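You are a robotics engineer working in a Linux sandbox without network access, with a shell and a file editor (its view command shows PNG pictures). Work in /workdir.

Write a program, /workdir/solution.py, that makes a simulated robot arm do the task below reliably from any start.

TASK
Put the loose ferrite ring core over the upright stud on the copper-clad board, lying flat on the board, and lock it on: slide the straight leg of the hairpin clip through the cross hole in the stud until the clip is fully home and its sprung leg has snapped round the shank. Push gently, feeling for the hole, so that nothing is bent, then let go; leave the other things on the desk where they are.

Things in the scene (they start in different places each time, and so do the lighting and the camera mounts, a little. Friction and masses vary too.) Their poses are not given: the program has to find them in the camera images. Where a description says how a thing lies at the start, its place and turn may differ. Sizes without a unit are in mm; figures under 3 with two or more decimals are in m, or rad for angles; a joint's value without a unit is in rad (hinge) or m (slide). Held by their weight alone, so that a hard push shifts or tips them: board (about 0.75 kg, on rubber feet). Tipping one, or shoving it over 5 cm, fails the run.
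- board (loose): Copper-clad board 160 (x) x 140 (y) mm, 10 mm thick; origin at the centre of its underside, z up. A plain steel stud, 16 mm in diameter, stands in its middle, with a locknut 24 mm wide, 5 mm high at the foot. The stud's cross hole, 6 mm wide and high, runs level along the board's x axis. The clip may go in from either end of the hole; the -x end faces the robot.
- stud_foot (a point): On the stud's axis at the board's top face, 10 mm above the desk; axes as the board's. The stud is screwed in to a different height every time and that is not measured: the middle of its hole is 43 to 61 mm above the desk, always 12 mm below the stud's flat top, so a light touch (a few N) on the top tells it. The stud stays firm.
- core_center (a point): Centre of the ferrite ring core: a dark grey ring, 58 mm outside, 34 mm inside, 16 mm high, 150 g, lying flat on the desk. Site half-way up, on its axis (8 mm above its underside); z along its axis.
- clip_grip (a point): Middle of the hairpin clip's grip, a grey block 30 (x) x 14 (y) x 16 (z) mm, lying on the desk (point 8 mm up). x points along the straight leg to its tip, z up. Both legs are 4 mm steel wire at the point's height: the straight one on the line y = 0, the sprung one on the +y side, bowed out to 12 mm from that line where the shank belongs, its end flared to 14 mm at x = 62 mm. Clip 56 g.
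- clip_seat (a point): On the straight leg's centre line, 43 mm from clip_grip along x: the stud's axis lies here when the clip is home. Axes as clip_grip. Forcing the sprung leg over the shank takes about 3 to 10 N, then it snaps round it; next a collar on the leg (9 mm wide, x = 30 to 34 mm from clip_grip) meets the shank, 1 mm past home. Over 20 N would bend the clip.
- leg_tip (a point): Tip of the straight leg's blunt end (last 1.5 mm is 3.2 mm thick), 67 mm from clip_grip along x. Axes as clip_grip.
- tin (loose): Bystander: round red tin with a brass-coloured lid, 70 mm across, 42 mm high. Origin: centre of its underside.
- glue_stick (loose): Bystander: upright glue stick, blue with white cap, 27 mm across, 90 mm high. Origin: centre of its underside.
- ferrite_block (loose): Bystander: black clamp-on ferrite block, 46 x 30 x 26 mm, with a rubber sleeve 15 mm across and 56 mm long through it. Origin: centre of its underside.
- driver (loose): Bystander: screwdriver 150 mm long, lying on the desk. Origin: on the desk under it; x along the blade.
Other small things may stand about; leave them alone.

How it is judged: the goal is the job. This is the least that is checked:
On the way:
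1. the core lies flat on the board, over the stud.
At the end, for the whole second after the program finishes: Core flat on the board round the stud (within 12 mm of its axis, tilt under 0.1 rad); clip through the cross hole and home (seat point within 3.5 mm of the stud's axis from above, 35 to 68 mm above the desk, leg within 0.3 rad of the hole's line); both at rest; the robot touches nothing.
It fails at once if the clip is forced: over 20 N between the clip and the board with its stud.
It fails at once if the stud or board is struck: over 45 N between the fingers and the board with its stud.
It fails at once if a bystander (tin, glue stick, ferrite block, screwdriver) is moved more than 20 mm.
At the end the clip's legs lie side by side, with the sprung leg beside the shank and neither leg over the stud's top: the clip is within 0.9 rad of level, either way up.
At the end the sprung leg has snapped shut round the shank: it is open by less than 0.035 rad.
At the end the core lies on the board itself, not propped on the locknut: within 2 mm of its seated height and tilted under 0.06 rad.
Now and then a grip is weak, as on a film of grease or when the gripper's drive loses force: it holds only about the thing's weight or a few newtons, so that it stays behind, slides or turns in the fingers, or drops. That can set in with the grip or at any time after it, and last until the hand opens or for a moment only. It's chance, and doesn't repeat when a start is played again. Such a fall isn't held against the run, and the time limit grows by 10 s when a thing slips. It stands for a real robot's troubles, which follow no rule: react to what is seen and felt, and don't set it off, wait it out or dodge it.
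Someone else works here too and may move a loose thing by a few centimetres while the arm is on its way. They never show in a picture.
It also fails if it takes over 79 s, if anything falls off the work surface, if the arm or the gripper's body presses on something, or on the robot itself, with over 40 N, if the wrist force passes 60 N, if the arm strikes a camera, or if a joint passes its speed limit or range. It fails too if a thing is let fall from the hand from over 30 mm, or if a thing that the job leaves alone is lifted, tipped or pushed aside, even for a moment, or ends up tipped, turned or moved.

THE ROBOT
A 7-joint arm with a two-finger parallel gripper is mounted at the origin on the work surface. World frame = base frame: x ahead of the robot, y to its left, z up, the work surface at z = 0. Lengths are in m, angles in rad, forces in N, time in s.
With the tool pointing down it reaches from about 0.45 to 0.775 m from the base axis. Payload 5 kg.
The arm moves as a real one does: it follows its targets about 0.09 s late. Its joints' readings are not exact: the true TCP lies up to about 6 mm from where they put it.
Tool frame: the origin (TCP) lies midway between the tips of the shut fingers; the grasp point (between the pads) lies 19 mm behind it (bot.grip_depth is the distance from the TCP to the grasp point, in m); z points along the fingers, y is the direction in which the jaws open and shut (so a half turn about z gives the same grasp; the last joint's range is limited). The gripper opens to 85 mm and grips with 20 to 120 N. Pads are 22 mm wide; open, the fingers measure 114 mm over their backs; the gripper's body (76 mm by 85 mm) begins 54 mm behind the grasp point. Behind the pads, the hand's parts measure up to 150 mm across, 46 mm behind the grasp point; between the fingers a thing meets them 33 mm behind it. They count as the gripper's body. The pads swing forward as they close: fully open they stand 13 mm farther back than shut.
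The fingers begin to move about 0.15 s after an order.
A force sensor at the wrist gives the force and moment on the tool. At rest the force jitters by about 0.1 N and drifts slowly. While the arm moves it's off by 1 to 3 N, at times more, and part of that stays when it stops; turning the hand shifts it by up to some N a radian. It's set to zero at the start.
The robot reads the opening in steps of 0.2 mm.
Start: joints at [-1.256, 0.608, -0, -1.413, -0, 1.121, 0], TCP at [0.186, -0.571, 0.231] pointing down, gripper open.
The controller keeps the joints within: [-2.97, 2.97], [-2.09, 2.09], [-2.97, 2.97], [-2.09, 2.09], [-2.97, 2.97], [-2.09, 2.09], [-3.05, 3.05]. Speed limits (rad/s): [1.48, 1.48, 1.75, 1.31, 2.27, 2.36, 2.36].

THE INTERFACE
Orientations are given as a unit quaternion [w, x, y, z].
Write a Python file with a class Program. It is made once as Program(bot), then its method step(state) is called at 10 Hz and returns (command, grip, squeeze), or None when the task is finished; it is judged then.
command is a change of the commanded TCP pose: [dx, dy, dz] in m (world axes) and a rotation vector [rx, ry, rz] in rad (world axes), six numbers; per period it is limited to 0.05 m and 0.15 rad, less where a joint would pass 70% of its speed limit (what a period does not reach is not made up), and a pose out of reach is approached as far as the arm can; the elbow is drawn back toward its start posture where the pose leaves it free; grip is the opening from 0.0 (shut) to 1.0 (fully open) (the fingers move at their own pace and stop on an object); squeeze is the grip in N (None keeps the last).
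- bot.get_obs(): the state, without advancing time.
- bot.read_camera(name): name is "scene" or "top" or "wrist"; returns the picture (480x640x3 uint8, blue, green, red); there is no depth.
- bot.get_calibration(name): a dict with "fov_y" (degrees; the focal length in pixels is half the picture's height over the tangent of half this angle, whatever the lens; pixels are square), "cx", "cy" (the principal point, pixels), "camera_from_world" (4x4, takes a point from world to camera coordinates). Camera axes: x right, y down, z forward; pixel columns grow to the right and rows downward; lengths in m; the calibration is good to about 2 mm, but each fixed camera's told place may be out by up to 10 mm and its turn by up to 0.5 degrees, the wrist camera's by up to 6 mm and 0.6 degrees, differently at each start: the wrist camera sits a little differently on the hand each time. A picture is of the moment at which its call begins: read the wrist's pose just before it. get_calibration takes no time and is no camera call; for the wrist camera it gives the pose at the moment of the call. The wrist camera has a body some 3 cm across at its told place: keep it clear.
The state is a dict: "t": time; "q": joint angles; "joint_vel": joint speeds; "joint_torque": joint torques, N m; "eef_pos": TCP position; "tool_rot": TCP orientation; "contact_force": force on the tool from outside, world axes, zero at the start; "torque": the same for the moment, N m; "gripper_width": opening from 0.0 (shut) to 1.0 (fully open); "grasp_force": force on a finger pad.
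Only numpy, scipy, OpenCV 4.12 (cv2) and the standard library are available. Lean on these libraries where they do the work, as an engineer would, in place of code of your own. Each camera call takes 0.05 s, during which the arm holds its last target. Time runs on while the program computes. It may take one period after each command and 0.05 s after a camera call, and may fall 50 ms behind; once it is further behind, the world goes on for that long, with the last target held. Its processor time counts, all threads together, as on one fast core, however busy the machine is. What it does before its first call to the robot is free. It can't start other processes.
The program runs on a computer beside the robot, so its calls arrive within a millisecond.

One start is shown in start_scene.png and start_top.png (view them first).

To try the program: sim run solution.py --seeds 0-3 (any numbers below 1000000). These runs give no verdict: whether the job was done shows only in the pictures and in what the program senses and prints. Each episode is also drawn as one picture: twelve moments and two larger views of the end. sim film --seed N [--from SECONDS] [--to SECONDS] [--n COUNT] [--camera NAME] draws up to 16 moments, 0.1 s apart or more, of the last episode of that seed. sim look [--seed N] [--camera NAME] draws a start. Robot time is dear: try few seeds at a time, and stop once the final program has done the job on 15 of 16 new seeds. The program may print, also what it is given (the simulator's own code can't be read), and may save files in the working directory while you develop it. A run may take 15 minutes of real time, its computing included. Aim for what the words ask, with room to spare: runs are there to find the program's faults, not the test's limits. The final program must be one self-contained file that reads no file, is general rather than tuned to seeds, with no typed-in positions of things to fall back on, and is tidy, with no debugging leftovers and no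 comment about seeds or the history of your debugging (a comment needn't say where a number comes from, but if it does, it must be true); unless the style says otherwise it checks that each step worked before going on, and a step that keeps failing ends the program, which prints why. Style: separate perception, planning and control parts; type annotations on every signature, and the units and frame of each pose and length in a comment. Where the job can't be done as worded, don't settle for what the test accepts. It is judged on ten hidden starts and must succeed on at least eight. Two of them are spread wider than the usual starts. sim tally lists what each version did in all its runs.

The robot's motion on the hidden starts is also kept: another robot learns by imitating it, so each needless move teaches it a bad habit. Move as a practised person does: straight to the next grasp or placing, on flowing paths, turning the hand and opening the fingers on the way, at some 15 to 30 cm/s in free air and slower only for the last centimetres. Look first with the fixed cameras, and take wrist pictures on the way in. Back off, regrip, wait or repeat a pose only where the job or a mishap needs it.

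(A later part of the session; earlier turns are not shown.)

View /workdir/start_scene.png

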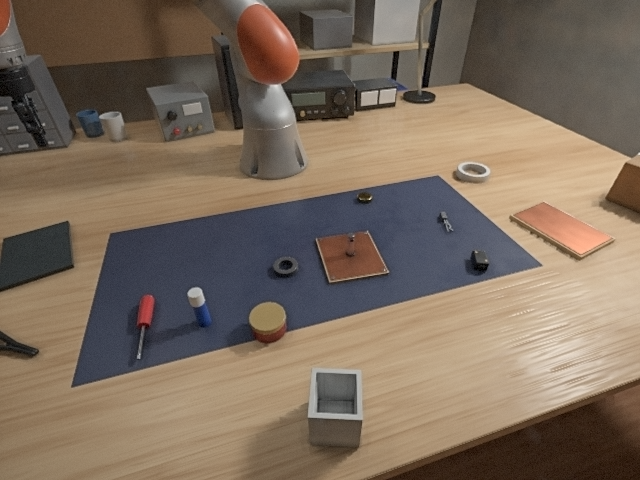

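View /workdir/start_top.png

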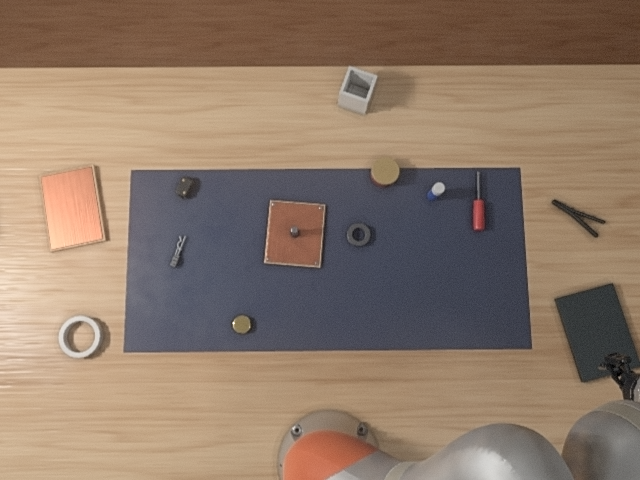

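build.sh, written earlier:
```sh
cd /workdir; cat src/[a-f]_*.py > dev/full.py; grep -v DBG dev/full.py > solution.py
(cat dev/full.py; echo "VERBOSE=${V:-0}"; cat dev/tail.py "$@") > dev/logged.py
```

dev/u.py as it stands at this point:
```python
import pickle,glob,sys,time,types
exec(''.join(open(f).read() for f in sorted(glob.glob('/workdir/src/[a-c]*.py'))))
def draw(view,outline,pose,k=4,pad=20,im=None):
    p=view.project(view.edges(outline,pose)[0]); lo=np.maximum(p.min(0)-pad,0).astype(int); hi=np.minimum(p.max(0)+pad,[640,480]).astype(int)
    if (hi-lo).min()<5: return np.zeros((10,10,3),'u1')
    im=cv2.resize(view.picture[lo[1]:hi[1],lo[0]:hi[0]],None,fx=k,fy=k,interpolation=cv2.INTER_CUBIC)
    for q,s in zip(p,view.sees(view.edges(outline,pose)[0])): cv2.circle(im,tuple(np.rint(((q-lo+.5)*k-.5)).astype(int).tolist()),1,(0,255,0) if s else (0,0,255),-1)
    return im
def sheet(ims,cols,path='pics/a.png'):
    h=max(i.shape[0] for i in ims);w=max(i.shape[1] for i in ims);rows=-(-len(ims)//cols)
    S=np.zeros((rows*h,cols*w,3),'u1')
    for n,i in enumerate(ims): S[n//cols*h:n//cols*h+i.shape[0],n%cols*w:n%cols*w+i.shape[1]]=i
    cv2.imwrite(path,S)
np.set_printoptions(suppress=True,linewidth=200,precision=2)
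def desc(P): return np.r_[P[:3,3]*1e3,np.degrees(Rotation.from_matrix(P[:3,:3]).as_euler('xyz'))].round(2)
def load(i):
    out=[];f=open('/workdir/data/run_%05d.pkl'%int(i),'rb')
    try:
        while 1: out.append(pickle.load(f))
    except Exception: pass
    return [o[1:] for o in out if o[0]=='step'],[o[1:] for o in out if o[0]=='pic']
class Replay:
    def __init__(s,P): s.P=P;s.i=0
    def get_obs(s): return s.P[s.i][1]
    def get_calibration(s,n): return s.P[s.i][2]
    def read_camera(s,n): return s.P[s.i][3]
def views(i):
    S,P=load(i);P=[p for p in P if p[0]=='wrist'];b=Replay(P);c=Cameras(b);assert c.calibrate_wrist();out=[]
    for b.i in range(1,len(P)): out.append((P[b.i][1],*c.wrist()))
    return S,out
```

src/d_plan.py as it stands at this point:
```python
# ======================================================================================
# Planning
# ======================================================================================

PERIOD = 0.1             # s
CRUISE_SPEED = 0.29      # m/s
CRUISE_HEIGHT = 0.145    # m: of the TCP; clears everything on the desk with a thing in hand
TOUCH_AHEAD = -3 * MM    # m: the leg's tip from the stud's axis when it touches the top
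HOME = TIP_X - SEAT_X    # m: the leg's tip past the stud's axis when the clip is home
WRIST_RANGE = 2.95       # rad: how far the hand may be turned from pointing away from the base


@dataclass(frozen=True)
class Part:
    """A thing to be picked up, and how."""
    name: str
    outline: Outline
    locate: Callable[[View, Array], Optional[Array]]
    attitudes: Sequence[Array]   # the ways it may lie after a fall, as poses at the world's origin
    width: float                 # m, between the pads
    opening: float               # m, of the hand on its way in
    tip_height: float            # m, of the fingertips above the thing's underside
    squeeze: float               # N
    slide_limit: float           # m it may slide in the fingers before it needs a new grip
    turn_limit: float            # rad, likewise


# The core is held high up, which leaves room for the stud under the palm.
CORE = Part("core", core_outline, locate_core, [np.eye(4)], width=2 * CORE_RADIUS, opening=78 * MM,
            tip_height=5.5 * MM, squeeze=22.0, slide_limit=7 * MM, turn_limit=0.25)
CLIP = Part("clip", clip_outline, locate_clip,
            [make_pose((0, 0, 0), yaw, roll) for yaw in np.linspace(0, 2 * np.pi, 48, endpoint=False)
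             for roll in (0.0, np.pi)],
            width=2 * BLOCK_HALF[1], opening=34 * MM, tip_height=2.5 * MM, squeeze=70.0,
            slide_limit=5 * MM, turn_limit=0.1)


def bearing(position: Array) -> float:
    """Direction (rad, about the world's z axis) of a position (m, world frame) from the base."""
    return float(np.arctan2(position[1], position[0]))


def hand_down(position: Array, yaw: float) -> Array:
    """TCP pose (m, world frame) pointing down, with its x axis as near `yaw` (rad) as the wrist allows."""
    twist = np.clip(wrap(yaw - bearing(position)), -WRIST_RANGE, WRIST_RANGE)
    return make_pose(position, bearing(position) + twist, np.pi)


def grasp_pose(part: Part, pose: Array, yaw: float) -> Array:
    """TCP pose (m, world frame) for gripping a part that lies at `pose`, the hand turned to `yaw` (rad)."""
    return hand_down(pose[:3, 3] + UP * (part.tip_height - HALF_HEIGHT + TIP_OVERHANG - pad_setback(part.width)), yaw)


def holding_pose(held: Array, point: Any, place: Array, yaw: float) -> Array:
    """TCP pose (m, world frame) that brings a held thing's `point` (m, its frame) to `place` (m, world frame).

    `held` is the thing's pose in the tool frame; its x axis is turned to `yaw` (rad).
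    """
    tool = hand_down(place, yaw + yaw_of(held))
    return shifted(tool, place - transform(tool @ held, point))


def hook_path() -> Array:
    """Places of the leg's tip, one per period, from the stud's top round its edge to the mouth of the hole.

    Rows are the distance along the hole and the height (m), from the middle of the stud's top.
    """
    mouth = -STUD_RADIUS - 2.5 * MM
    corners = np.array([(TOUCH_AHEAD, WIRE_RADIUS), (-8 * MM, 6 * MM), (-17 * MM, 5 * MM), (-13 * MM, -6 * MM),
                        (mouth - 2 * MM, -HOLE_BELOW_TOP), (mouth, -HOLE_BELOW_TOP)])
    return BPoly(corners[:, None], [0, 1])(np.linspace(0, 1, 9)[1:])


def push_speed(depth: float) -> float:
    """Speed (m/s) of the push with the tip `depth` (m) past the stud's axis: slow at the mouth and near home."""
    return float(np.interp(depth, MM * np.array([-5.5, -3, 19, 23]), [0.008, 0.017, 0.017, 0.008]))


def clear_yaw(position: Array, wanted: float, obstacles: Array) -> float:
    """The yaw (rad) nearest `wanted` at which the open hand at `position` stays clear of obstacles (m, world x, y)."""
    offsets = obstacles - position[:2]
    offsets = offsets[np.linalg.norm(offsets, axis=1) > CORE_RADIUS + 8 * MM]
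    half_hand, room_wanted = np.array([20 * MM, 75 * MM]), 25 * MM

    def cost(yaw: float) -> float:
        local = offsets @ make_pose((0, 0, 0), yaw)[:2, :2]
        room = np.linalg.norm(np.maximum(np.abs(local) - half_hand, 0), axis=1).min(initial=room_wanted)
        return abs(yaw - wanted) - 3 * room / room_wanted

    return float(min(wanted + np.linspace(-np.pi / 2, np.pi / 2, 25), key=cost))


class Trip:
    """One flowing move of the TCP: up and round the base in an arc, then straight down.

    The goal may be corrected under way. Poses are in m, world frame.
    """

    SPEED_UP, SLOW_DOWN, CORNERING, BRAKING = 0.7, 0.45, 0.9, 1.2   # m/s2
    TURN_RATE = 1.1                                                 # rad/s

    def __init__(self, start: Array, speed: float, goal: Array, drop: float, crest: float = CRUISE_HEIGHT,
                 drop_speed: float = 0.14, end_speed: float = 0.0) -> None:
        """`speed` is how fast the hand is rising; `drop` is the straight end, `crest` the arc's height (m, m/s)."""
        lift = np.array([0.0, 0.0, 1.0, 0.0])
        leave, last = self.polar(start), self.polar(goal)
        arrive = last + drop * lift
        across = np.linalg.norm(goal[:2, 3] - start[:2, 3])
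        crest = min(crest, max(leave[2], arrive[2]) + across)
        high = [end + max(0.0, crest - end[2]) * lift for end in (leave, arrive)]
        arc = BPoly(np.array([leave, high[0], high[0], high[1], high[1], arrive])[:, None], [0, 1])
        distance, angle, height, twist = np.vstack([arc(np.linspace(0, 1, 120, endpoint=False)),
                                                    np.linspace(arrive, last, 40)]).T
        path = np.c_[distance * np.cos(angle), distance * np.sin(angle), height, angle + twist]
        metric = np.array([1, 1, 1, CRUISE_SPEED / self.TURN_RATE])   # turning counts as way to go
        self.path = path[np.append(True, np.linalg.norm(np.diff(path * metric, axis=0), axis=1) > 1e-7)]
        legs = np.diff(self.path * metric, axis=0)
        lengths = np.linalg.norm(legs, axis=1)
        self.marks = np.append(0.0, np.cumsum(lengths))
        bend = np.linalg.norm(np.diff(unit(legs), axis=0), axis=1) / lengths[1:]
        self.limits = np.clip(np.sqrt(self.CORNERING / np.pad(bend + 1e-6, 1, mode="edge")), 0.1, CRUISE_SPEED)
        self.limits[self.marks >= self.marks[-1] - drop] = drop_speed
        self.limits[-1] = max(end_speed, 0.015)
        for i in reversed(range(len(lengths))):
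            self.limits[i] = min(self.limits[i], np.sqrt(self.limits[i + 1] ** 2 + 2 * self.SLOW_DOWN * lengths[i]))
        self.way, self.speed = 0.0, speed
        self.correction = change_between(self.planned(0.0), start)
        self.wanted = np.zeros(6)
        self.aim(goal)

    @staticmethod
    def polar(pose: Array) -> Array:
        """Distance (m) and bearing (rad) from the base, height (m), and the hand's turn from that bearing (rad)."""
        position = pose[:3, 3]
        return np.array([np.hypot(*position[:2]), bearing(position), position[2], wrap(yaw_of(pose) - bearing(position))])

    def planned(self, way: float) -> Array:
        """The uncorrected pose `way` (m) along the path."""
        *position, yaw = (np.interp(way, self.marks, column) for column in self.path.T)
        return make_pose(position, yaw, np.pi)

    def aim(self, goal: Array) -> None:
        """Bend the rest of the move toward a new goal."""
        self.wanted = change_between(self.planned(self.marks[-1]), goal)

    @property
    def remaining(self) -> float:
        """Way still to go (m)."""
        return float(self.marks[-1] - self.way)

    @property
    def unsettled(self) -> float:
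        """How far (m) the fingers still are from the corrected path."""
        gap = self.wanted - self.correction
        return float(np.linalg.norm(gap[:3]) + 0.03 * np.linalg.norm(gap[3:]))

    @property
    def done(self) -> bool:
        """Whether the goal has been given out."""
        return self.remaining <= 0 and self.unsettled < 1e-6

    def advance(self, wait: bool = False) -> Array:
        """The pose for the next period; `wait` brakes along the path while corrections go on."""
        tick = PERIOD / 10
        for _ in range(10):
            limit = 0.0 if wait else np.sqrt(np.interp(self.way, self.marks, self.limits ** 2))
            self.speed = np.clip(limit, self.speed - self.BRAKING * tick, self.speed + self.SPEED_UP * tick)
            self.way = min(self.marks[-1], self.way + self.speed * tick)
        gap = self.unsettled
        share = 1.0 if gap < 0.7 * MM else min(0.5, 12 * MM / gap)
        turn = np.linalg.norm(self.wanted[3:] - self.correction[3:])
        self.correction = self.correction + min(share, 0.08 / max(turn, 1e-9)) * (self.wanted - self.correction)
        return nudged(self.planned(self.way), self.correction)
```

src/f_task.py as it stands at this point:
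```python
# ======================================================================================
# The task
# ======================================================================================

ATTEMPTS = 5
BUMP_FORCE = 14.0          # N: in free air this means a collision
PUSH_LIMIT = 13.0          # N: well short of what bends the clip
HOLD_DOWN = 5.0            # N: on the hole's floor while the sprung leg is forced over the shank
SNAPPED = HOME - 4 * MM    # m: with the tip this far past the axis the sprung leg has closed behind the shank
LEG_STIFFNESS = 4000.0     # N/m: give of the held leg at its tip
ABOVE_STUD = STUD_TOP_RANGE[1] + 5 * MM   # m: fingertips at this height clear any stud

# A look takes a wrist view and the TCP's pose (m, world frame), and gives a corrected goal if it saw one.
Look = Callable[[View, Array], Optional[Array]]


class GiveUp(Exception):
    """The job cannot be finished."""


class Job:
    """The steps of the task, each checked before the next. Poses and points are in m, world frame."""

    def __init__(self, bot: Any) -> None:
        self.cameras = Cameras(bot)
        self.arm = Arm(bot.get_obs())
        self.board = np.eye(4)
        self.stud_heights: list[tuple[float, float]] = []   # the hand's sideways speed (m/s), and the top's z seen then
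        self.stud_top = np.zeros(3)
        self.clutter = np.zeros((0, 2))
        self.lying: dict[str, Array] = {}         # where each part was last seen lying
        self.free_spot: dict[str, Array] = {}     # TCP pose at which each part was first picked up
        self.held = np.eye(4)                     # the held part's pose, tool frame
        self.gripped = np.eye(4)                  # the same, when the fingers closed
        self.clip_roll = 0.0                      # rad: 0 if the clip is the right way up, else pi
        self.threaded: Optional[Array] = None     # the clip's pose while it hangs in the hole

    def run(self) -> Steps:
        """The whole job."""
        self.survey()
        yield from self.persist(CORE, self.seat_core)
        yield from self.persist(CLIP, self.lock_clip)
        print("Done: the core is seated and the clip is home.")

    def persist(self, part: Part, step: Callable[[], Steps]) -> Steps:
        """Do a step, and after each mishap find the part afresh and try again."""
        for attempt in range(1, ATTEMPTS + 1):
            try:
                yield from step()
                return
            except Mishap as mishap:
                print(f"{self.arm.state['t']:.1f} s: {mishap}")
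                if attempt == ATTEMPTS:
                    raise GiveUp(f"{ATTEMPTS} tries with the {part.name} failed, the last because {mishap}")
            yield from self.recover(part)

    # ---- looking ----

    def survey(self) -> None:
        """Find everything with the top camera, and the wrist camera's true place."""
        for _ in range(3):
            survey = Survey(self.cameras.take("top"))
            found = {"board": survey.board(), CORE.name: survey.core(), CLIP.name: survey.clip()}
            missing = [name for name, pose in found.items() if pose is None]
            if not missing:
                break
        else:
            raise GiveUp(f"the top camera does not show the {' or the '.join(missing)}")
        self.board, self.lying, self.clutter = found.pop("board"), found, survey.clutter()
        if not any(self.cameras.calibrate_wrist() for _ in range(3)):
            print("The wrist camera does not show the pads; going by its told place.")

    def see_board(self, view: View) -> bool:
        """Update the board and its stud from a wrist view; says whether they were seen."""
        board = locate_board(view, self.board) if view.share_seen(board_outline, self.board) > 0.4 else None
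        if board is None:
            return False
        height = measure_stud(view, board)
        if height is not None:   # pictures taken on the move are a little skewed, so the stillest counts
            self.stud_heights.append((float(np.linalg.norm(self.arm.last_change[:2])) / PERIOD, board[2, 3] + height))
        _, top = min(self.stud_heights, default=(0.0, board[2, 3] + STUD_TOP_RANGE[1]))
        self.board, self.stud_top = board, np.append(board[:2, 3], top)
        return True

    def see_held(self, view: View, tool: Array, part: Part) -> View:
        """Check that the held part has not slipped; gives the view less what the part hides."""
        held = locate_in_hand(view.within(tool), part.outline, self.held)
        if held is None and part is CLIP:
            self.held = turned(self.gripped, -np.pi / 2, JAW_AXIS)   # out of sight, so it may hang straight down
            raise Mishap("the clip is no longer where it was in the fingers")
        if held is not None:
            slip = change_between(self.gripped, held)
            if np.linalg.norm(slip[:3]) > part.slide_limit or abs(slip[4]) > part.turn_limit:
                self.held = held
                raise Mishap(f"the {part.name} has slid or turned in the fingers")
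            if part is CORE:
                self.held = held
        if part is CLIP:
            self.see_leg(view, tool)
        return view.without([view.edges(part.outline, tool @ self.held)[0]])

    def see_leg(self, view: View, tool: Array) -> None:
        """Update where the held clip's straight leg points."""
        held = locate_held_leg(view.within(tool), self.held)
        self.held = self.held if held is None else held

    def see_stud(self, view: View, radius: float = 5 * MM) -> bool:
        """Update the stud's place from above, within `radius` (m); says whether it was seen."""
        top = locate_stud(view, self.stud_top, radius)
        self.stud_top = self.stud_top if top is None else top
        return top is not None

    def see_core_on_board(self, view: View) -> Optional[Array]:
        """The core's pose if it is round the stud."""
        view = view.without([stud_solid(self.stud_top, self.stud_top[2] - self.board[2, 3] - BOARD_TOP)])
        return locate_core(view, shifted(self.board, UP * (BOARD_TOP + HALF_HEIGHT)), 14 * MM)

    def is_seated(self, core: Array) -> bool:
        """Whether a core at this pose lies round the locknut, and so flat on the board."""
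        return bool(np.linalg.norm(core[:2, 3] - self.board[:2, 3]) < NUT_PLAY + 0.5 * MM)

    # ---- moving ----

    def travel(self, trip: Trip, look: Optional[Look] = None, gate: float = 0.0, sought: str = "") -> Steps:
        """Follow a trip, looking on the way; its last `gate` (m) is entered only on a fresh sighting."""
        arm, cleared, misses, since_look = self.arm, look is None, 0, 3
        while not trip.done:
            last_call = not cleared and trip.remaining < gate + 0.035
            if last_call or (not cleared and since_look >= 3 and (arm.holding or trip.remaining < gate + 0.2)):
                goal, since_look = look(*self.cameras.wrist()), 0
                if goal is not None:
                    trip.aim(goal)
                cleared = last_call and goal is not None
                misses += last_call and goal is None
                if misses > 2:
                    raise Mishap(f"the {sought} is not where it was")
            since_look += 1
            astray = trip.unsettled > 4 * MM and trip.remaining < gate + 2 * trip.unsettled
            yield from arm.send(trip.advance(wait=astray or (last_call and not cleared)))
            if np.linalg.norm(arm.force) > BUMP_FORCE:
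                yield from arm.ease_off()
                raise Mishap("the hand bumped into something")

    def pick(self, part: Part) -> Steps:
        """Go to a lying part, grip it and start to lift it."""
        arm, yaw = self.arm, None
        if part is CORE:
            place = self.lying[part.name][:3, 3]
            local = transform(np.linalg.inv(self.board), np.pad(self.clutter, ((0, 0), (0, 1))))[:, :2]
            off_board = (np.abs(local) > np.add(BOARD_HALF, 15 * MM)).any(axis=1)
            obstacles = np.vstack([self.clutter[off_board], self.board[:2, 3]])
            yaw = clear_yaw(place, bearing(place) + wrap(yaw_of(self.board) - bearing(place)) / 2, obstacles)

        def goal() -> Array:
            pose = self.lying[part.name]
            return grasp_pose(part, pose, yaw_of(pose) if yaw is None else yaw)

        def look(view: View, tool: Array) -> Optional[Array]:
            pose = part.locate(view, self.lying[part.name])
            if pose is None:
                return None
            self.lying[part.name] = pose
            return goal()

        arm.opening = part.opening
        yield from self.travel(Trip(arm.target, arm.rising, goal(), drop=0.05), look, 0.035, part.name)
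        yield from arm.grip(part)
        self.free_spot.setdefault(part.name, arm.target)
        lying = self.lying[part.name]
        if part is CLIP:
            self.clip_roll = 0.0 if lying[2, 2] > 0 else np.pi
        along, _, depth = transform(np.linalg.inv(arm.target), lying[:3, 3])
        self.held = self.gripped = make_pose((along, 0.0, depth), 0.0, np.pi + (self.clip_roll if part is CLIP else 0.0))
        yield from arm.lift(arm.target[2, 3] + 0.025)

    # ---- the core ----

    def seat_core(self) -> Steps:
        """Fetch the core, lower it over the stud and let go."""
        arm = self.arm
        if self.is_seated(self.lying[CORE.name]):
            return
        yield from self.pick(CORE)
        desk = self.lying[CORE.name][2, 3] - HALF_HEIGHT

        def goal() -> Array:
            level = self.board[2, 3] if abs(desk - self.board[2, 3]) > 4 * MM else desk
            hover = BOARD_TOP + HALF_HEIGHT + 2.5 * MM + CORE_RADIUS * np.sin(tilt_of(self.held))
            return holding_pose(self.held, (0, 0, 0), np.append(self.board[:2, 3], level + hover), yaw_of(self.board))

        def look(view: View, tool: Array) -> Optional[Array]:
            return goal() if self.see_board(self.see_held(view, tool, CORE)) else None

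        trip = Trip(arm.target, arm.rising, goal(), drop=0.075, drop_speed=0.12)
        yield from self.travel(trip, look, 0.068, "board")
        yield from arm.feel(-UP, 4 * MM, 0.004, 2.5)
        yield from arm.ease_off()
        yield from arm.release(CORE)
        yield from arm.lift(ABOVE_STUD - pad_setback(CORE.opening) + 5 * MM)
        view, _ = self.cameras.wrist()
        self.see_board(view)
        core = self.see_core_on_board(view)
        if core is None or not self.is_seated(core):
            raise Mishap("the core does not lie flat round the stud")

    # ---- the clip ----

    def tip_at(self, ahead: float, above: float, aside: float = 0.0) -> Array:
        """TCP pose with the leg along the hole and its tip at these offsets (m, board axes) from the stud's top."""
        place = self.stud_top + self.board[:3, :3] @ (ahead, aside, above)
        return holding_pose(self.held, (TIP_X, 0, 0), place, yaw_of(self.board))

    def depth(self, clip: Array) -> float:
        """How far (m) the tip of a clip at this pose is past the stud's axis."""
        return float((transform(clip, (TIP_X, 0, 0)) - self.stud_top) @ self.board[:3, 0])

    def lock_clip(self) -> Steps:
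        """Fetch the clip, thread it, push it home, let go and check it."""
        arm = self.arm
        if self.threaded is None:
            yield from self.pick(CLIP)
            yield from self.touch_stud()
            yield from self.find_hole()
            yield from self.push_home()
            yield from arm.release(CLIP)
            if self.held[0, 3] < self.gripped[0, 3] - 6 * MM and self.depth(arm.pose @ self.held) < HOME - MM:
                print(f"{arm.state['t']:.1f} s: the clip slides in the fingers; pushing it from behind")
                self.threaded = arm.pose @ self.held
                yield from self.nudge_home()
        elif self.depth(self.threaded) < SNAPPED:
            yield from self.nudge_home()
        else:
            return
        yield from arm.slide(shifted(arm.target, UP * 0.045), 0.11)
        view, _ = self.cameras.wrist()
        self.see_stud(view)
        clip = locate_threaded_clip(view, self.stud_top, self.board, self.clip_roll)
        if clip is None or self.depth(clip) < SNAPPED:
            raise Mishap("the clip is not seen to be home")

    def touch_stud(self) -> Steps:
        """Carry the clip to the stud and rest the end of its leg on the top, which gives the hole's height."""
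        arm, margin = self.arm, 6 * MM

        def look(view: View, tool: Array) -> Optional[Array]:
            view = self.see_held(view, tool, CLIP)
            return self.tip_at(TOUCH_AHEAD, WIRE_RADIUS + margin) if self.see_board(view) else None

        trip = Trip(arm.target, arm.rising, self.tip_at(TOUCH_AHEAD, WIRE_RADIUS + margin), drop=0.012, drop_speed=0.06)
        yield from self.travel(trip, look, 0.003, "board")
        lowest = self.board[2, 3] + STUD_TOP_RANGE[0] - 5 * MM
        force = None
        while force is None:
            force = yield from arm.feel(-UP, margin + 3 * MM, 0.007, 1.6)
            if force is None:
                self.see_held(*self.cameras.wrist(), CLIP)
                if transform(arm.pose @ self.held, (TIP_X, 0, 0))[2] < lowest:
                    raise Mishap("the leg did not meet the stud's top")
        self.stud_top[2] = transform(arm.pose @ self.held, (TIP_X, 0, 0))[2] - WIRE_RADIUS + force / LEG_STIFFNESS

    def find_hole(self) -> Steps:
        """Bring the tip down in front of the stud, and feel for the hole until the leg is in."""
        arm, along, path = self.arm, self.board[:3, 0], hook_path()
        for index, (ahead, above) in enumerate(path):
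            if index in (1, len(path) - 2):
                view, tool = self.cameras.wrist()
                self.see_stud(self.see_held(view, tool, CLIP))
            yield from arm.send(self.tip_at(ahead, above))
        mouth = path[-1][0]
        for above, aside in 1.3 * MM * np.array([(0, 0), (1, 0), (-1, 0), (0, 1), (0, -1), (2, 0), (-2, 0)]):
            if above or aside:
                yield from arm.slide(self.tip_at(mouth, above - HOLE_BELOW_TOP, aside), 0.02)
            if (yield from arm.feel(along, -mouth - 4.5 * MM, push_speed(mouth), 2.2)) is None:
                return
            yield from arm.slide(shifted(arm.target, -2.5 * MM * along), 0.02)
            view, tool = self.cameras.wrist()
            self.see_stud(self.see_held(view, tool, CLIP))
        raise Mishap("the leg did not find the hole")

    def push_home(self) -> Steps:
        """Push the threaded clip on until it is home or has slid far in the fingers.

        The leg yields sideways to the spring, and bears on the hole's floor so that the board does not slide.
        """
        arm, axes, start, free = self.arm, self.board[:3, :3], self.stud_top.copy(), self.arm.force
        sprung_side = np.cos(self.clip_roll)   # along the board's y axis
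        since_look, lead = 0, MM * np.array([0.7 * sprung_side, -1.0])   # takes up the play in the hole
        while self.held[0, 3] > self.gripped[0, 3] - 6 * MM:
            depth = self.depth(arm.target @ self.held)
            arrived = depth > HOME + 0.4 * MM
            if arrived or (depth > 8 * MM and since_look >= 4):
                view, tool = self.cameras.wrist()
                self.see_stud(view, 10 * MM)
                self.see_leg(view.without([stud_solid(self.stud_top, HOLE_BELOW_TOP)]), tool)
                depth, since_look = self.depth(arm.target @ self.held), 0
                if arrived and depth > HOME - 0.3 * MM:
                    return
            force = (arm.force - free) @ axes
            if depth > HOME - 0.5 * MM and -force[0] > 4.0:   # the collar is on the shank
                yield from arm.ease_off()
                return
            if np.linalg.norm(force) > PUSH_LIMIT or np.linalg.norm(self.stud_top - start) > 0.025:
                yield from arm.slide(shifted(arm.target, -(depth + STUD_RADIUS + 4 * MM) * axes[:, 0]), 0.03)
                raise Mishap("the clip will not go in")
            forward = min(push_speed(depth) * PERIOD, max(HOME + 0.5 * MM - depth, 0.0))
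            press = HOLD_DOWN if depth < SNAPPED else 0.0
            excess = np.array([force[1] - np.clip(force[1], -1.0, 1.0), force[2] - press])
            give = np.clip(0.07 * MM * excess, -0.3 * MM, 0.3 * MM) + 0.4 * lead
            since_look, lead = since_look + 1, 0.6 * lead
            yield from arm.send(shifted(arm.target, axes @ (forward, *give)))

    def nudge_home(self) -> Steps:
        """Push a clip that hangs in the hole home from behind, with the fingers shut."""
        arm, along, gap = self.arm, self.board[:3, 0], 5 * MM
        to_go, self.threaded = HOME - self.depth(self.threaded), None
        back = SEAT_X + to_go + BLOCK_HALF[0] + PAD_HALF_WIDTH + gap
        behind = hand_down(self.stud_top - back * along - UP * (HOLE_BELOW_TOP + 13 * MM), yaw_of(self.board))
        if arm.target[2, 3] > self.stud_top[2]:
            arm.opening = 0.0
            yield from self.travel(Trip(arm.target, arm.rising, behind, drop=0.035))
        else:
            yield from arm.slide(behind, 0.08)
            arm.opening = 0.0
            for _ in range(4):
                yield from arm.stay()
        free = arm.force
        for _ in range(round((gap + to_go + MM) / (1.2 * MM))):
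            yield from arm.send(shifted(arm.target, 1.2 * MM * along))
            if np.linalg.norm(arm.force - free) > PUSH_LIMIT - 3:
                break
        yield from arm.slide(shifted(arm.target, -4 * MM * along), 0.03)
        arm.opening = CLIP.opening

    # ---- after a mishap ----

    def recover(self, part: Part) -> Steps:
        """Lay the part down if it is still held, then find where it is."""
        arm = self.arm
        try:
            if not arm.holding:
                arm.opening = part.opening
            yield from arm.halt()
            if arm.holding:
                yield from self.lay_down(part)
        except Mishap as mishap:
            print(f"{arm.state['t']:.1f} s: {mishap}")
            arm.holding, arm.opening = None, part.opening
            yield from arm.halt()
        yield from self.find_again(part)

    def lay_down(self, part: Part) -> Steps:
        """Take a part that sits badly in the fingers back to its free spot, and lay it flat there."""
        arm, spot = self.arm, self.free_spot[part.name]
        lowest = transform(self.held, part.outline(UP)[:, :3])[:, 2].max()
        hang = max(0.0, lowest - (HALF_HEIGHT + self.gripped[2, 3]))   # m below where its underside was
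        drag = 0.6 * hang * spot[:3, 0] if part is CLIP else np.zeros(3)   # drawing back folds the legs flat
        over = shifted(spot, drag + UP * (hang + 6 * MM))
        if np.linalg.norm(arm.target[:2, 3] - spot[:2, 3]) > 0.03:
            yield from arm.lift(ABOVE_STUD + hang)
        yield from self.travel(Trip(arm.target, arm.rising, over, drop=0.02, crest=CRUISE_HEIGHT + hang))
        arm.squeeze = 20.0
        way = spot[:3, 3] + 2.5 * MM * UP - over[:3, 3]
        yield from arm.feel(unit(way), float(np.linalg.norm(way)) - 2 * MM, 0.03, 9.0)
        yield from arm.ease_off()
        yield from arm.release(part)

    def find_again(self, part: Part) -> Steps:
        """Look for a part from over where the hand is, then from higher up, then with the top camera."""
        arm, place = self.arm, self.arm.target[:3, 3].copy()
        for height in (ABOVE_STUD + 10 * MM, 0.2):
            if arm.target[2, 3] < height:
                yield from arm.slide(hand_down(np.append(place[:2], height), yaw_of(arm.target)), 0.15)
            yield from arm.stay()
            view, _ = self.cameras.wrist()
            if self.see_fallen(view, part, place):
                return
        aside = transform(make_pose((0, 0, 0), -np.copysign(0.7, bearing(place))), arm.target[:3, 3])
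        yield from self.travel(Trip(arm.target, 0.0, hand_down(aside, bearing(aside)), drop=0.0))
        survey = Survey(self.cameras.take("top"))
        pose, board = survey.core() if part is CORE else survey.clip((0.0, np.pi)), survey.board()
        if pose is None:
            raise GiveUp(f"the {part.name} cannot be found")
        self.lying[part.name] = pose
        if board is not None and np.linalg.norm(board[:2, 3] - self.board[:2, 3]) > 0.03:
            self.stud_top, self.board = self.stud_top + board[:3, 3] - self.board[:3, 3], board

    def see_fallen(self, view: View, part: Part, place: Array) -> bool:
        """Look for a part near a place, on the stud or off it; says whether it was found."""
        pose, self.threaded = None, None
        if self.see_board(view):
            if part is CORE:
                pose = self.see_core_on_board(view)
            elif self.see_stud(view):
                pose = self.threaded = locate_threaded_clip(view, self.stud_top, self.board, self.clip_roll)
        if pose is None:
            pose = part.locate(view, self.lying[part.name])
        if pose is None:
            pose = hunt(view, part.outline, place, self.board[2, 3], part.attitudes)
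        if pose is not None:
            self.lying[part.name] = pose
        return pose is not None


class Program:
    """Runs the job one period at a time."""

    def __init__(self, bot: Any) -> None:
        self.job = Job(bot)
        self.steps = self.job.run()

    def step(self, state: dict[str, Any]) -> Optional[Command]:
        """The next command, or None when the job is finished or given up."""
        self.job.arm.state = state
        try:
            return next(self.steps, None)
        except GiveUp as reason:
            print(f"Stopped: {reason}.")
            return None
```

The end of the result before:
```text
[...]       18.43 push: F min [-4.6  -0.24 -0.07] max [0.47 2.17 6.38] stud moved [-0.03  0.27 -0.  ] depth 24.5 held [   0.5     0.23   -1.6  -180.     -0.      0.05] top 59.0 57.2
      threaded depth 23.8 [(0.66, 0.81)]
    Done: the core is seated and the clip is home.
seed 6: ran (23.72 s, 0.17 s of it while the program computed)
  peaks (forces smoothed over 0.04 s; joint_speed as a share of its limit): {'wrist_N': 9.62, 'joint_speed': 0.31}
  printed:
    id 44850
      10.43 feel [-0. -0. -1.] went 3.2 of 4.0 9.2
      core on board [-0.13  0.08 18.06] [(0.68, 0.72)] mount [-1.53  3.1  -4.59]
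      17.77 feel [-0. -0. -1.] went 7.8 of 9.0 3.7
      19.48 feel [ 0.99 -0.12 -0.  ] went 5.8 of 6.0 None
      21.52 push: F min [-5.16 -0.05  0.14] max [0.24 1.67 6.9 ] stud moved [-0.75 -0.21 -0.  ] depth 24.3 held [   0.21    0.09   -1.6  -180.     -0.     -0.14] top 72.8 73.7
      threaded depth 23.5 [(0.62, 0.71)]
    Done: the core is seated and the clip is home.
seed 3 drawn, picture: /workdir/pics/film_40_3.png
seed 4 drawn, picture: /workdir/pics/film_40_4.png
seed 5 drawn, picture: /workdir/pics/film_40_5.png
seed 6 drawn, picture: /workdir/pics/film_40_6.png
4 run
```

```bash
cd /workdir; cat > dev/mo.py <<'E'
exec(open('dev/u.py').read())
rows=[]
for i in sys.argv[1:]:
    S,P=load(i);t=np.array([s[0]['t'] for s in S]);p=np.array([s[0]['eef_pos'] for s in S]);w=np.array([s[0]['gripper_width'] for s in S])
    v=np.linalg.norm(np.diff(p,axis=0),axis=1)/np.diff(t);im=np.full((320,1700,3),255,'u1');k=1300/max(t[-1],24)
    def pl(x,y,c): cv2.polylines(im,[np.c_[x,y].astype('i4')],False,c,1,cv2.LINE_AA)
    for s in range(int(t[-1])+1): pl([s*k]*2,[0,320],(230,230,230))
    for y in(.1,.2,.3): pl([0,1300],[310-y*1000]*2,(230,230,230))
    pl((t[1:]+t[:-1])/2*k,310-v*1000,(0,0,255));pl(t*k,310-p[:,2]*1000,(255,0,0));pl(t*k,310-w*85,(0,160,0))
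    pl(t*k,200-np.array([yaw_of(tool_pose(s[0])) for s in S])*100,(150,150,0))
    for n,o,c,_ in P: pl([o['t']*k]*2,[310,320],(0,0,0))
    pl(1500-p[:,1]*330,310-p[:,0]*330,(0,0,0));pl(1500-p[:,1]*330,310-p[:,2]*500,(255,0,0));cv2.putText(im,i,(5,20),0,.6,(0,0,0));rows.append(im)
cv2.imwrite('pics/a.png',np.vstack(rows))
E
python3 dev/mo.py 61609 23205 2958 44850
```

View /workdir/pics/a.png

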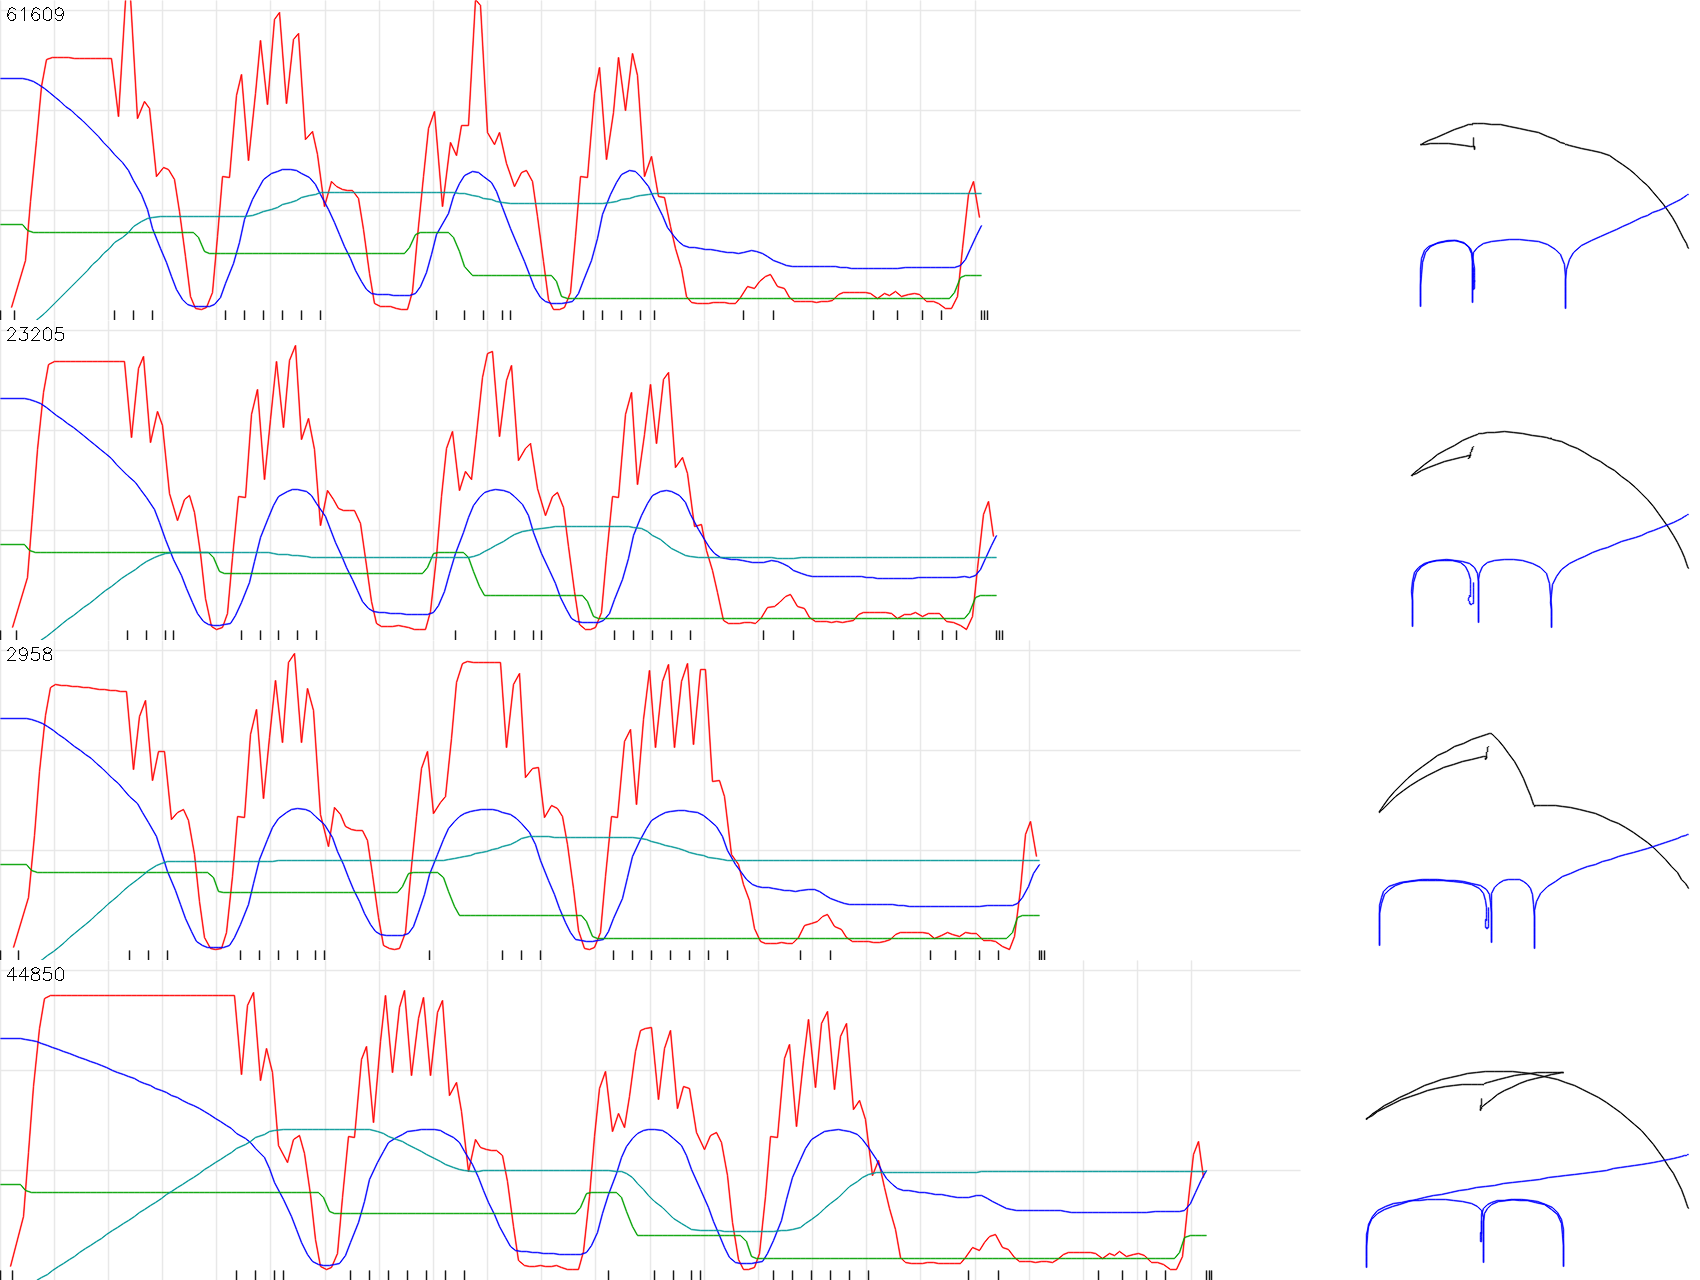

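```bash
cd /workdir; cat > dev/ed.py <<'E'
def sub(path,*pairs):
    s=open(path).read()
    for a,b in pairs:
        assert a in s,(path,a); s=s.replace(a,b)
    open(path,'w').write(s)
E
python3 - <<'E'
exec(open('dev/ed.py').read())
sub('src/d_plan.py',('CRUISE_SPEED = 0.29','CRUISE_SPEED = 0.28'),('12 * MM / gap','9 * MM / gap'),('mode="edge")), 0.1, CRUISE','mode="edge")), 0.14, CRUISE'))
sub('src/f_task.py',
('''self.arm, look is None, 0, 3
''','''self.arm, look is None, 0, np.inf
'''),
('''            if last_call or (not cleared and since_look >= 3 and (arm.holding or trip.remaining < gate + 0.2)):
''','''            near = gate + 0.06 < trip.remaining < gate + 0.17
            if last_call or (not cleared and (near and since_look >= 3 or arm.holding and since_look >= 6)):
'''),
('''            if part is CORE:
                self.held = held
''','''            if part is CORE and (np.linalg.norm(slip[:3]) > 2.5 * MM or abs(slip[4]) > 0.08):
                self.held = held
'''))
E
cat > dev/fault.py <<'E'
_step=Program.step
def _fstep(s,st):
    r=_step(s,st)
    if r is None: return r
    j=s.job;a=j.arm;F=s.__dict__.setdefault('F',[dict(zip(('kind','part','arg'),f),n=0) for f in FAULTS.get(s._b.id,[])]);c,g,q=r
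    if not F: return r
    f=F[0];part={'core':CORE,'clip':CLIP}[f['part']];d=np.linalg.norm(a.target[:2,3]-j.board[:2,3]);z=a.target[2,3]
    held=a.holding is part
    if f['kind']=='drop':
        if f['n'] or (held and f['arg'](d,z,j)):
            if not f['n']: print('  FAULT drop %.2f'%st['t'],round(d,3),round(z,3))
            f['n']+=1;g=(part.width+.006)/.085
            if f['n']>=3: F.pop(0)
    if f['kind']=='loose':
        if f['n'] or (held and f['arg'](d,z,j)):
            if not f['n']: print('  FAULT loose %.2f'%st['t'])
            f['n']+=1
            if g>0: F.pop(0)
            else: g=LOOSE/85;print('     w %.2f g %.1f'%(st['gripper_width']*85,st['grasp_force']),end='')
    if f['kind']=='fakeslide' and held and f['arg'](d,z,j):
        print('  FAULT fake slide');j.gripped=shifted(j.gripped,(.007,0,0));F.pop(0)
    if f['kind']=='miss' and held and f['arg'](d,z,j):
        print('  FAULT wrong height');j.stud_top[2]+=MISS;F.pop(0)
    return c,g,q
Program.step=_fstep
E
cat > dev/f1.py <<'E'
LOOSE=13.75
FAULTS={23205:[('drop','core',lambda d,z,j:d<.085)],
 2958:[('drop','clip',lambda d,z,j:d<.16)],
 44850:[('loose','clip',lambda d,z,j:z>.03)],
 61609:[('fakeslide','clip',lambda d,z,j:z<j.stud_top[2] and d<.06)]}
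E
V=0 sh dev/build.sh dev/fault.py dev/f1.py; sim run dev/logged.py --seeds 3,4,5,6
```

```text
seed 3: ran (38.13 s, 1.27 s of it while the program computed)
  peaks (forces smoothed over 0.04 s; joint_speed as a share of its limit): {'wrist_N': 10.24, 'joint_speed': 0.37}; upsets: ['core was moved 25 mm at 1.6 s']
  printed:
    id 61609
      7.31 feel [-0. -0. -1.] went 1.7 of 4.0 7.4
      core on board [-0.08  0.73 17.65] [(0.7, 0.74)] mount [-1.12  1.41 -2.71]
      13.81 feel [-0. -0. -1.] went 8.6 of 9.0 None
      14.06 feel [-0. -0. -1.] went 0.8 of 9.0 2.7
      15.76 feel [ 1.    0.07 -0.  ] went 5.8 of 6.0 None
      FAULT fake slide
      16.46 push: F min [-2.17 -0.2  -0.11] max [-0.7   0.32  6.48] stud moved [0. 0. 0.] depth 6.2 held [   0.29    0.08   -1.6  -180.     -0.      0.09] top 57.0 60.2
    16.7 s: the clip slides in the fingers; pushing it from behind
      threaded None []
    20.2 s: the clip is not seen to be home
      threaded None []
    23.7 s: the clip has slid or turned in the fingers
      25.52 feel [ 0.  0. -1.] went 0.7 of 1.5 None
      31.73 feel [-0. -0. -1.] went 8.6 of 9.0 None
      32.08 feel [-0. -0. -1.] went 1.5 of 9.0 3.2
      33.77 feel [ 1.    0.07 -0.  ] went 5.8 of 6.0 None
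      35.92 push: F min [-4.99 -0.6   0.3 ] max [0.28 2.27 6.57] stud moved [-0.9   0.32 -0.  ] depth 25.9 held [   1.81    0.21   -1.6  -180.      0.      0.06] top 56.4 60.2
      threaded depth 23.5 [(0.67, 0.7)]
    Done: the core is seated and the clip is home.
seed 4: ran (22.77 s, 0.28 s of it while the program computed)
  peaks (forces smoothed over 0.04 s; joint_speed as a share of its limit): {'wrist_N': 10.88, 'joint_speed': 0.32}
  printed:
    id 23205
      FAULT drop 5.29 0.06 0.139
    5.7 s: the core has slid or turned in the fingers
    5.9 s: the core slipped out of the fingers
      core on board None [] mount [-0.34  1.41  4.79]
      10.82 feel [-0. -0. -1.] went 0.9 of 4.0 6.8
      core on board [-0.16 -0.   18.51] [(0.64, 0.77)] mount [-0.34  1.41  4.79]
      16.82 feel [-0. -0. -1.] went 2.3 of 9.0 2.2
      18.52 feel [ 0.93 -0.37 -0.  ] went 5.8 of 6.0 None
      20.57 push: F min [-5.58 -0.1   0.09] max [-0.1   2.07  6.66] stud moved [-0.04  0.53 -0.  ] depth 24.4 held [   0.63   -0.07   -1.6  -180.      0.     -0.18] top 67.6 63.3
      threaded depth 23.2 [(0.71, 0.77)]
    Done: the core is seated and the clip is home.
seed 5: ran (41.98 s, 1.77 s of it while the program computed)
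  peaks (forces smoothed over 0.04 s; joint_speed as a share of its limit): {'wrist_N': 25.56, 'joint_speed': 0.6}
  printed:
    id 2958
    6.9 s: the hand bumped into something
      9.32 feel [ 0.  0. -1.] went 0.7 of 1.5 None
      14.72 feel [-0. -0. -1.] went 0.4 of 4.0 7.3
      core on board [ 0.06 -0.33 18.46] [(0.69, 0.81)] mount [2.51 2.54 2.31]
      FAULT drop 20.32 0.138 0.137
    20.7 s: the clip is no longer where it was in the fingers
    21.1 s: the clip slipped out of the fingers
      threaded None []
      threaded None []
      36.12 feel [-0. -0. -1.] went 7.2 of 9.0 1.8
      37.83 feel [ 0.98 -0.21 -0.  ] went 5.8 of 6.0 None
      39.77 push: F min [-5.2  -2.68  0.5 ] max [0.13 0.46 6.73] stud moved [-0.36  0.45 -0.  ] depth 23.5 held [-0.32  0.3  -1.6   0.    0.    0.17] top 56.5 57.2
      threaded depth 23.4 [(0.63, 0.78)]
    Done: the core is seated and the clip is home.
seed 6: ran (33.22 s, 0.17 s of it while the program computed)
  peaks (forces smoothed over 0.04 s; joint_speed as a share of its limit): {'wrist_N': 9.57, 'joint_speed': 0.31}
  printed:
    id 44850
      10.18 feel [-0. -0. -1.] went 2.1 of 4.0 6.2
      core on board [-0.2  -0.18 17.66] [(0.69, 0.69)] mount [-1.53  3.1  -4.59]
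      FAULT loose 13.88
         w 12.04 g 69.2     w 12.04 g 69.2     w 13.67 g 5.7     w 13.87 g 5.7     w 13.87 g 5.7     w 13.87 g 5.7     w 13.87 g 5.7     w 13.87 g 5.7     w 13.87 g 5.7     w 13.87 g 5.7     w 13.87 g 5.7     w 13.87 g 5.7     w 13.87 g 5.7     w 13.87 g 5.7     w 13.87 g 5.7     w 13.87 g 5.7     w 13.87 g 5.7     w 13.87 g 5.7     w 13.87 g 5.7     w 13.87 g 5.7     w 13.87 g 5.7     w 13.87 g 5.7     w 13.87 g 5.7     w 13.87 g 5.7     w 13.87 g 5.7     w 13.87 g 5.7     w 13.87 g 5.7     w 13.87 g 5.7     w 13.87 g 5.7     w 13.87 g 5.7     w 13.87 g 5.7     w 13.87 g 5.7     w 13.87 g 5.7     w 13.87 g 5.8  17.52 feel [-0. -0. -1.] went 8.5 of 9.0 None
         w 13.87 g 5.9     w 13.87 g 5.9     w 13.87 g 5.9     w 13.87 g 5.9     w 13.87 g 5.9     w 13.87 g 5.9     w 13.87 g 5.9     w 13.87 g 5.9     w 13.87 g 5.9     w 13.87 g 5.9     w 13.87 g 5.9     w 13.87 g 5.9     w 13.87 g 5.9  18.88 feel [-0. -0. -1.] went 8.5 of 9.0 None
    18.9 s: the clip has slid or turned in the fingers
         w 13.87 g 5.9     w 13.87 g 5.7     w 13.87 g 5.7     w 13.87 g 5.7     w 13.87 g 5.7     w 13.87 g 5.7     w 13.87 g 5.7     w 13.87 g 5.7     w 13.87 g 5.7     w 13.87 g 5.7     w 13.87 g 5.7     w 13.87 g 5.7     w 13.87 g 5.7     w 13.87 g 5.7     w 13.87 g 5.7     w 13.87 g 5.7     w 13.87 g 5.7     w 13.87 g 5.7     w 13.87 g 5.7     w 13.87 g 5.7     w 13.87 g 5.7     w 13.87 g 5.7     w 13.87 g 5.7  21.23 feel [ 0.  0. -1.] went 0.7 of 1.5 None
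         w 13.87 g 5.7  27.27 feel [-0. -0. -1.] went 7.8 of 9.0 3.0
      28.98 feel [ 0.99 -0.12 -0.  ] went 5.8 of 6.0 None
      31.02 push: F min [-5.01 -0.45  0.25] max [0.28 2.08 6.73] stud moved [-0.77 -0.15 -0.  ] depth 24.4 held [   0.1     0.11   -1.6  -180.     -0.     -0.16] top 72.9 74.0
      threaded depth 24.2 [(0.62, 0.72)]
    Done: the core is seated and the clip is home.
seed 3 drawn, picture: /workdir/pics/film_44_3.png
seed 4 drawn, picture: /workdir/pics/film_44_4.png
seed 5 drawn, picture: /workdir/pics/film_44_5.png
seed 6 drawn, picture: /workdir/pics/film_44_6.png
4 run
```

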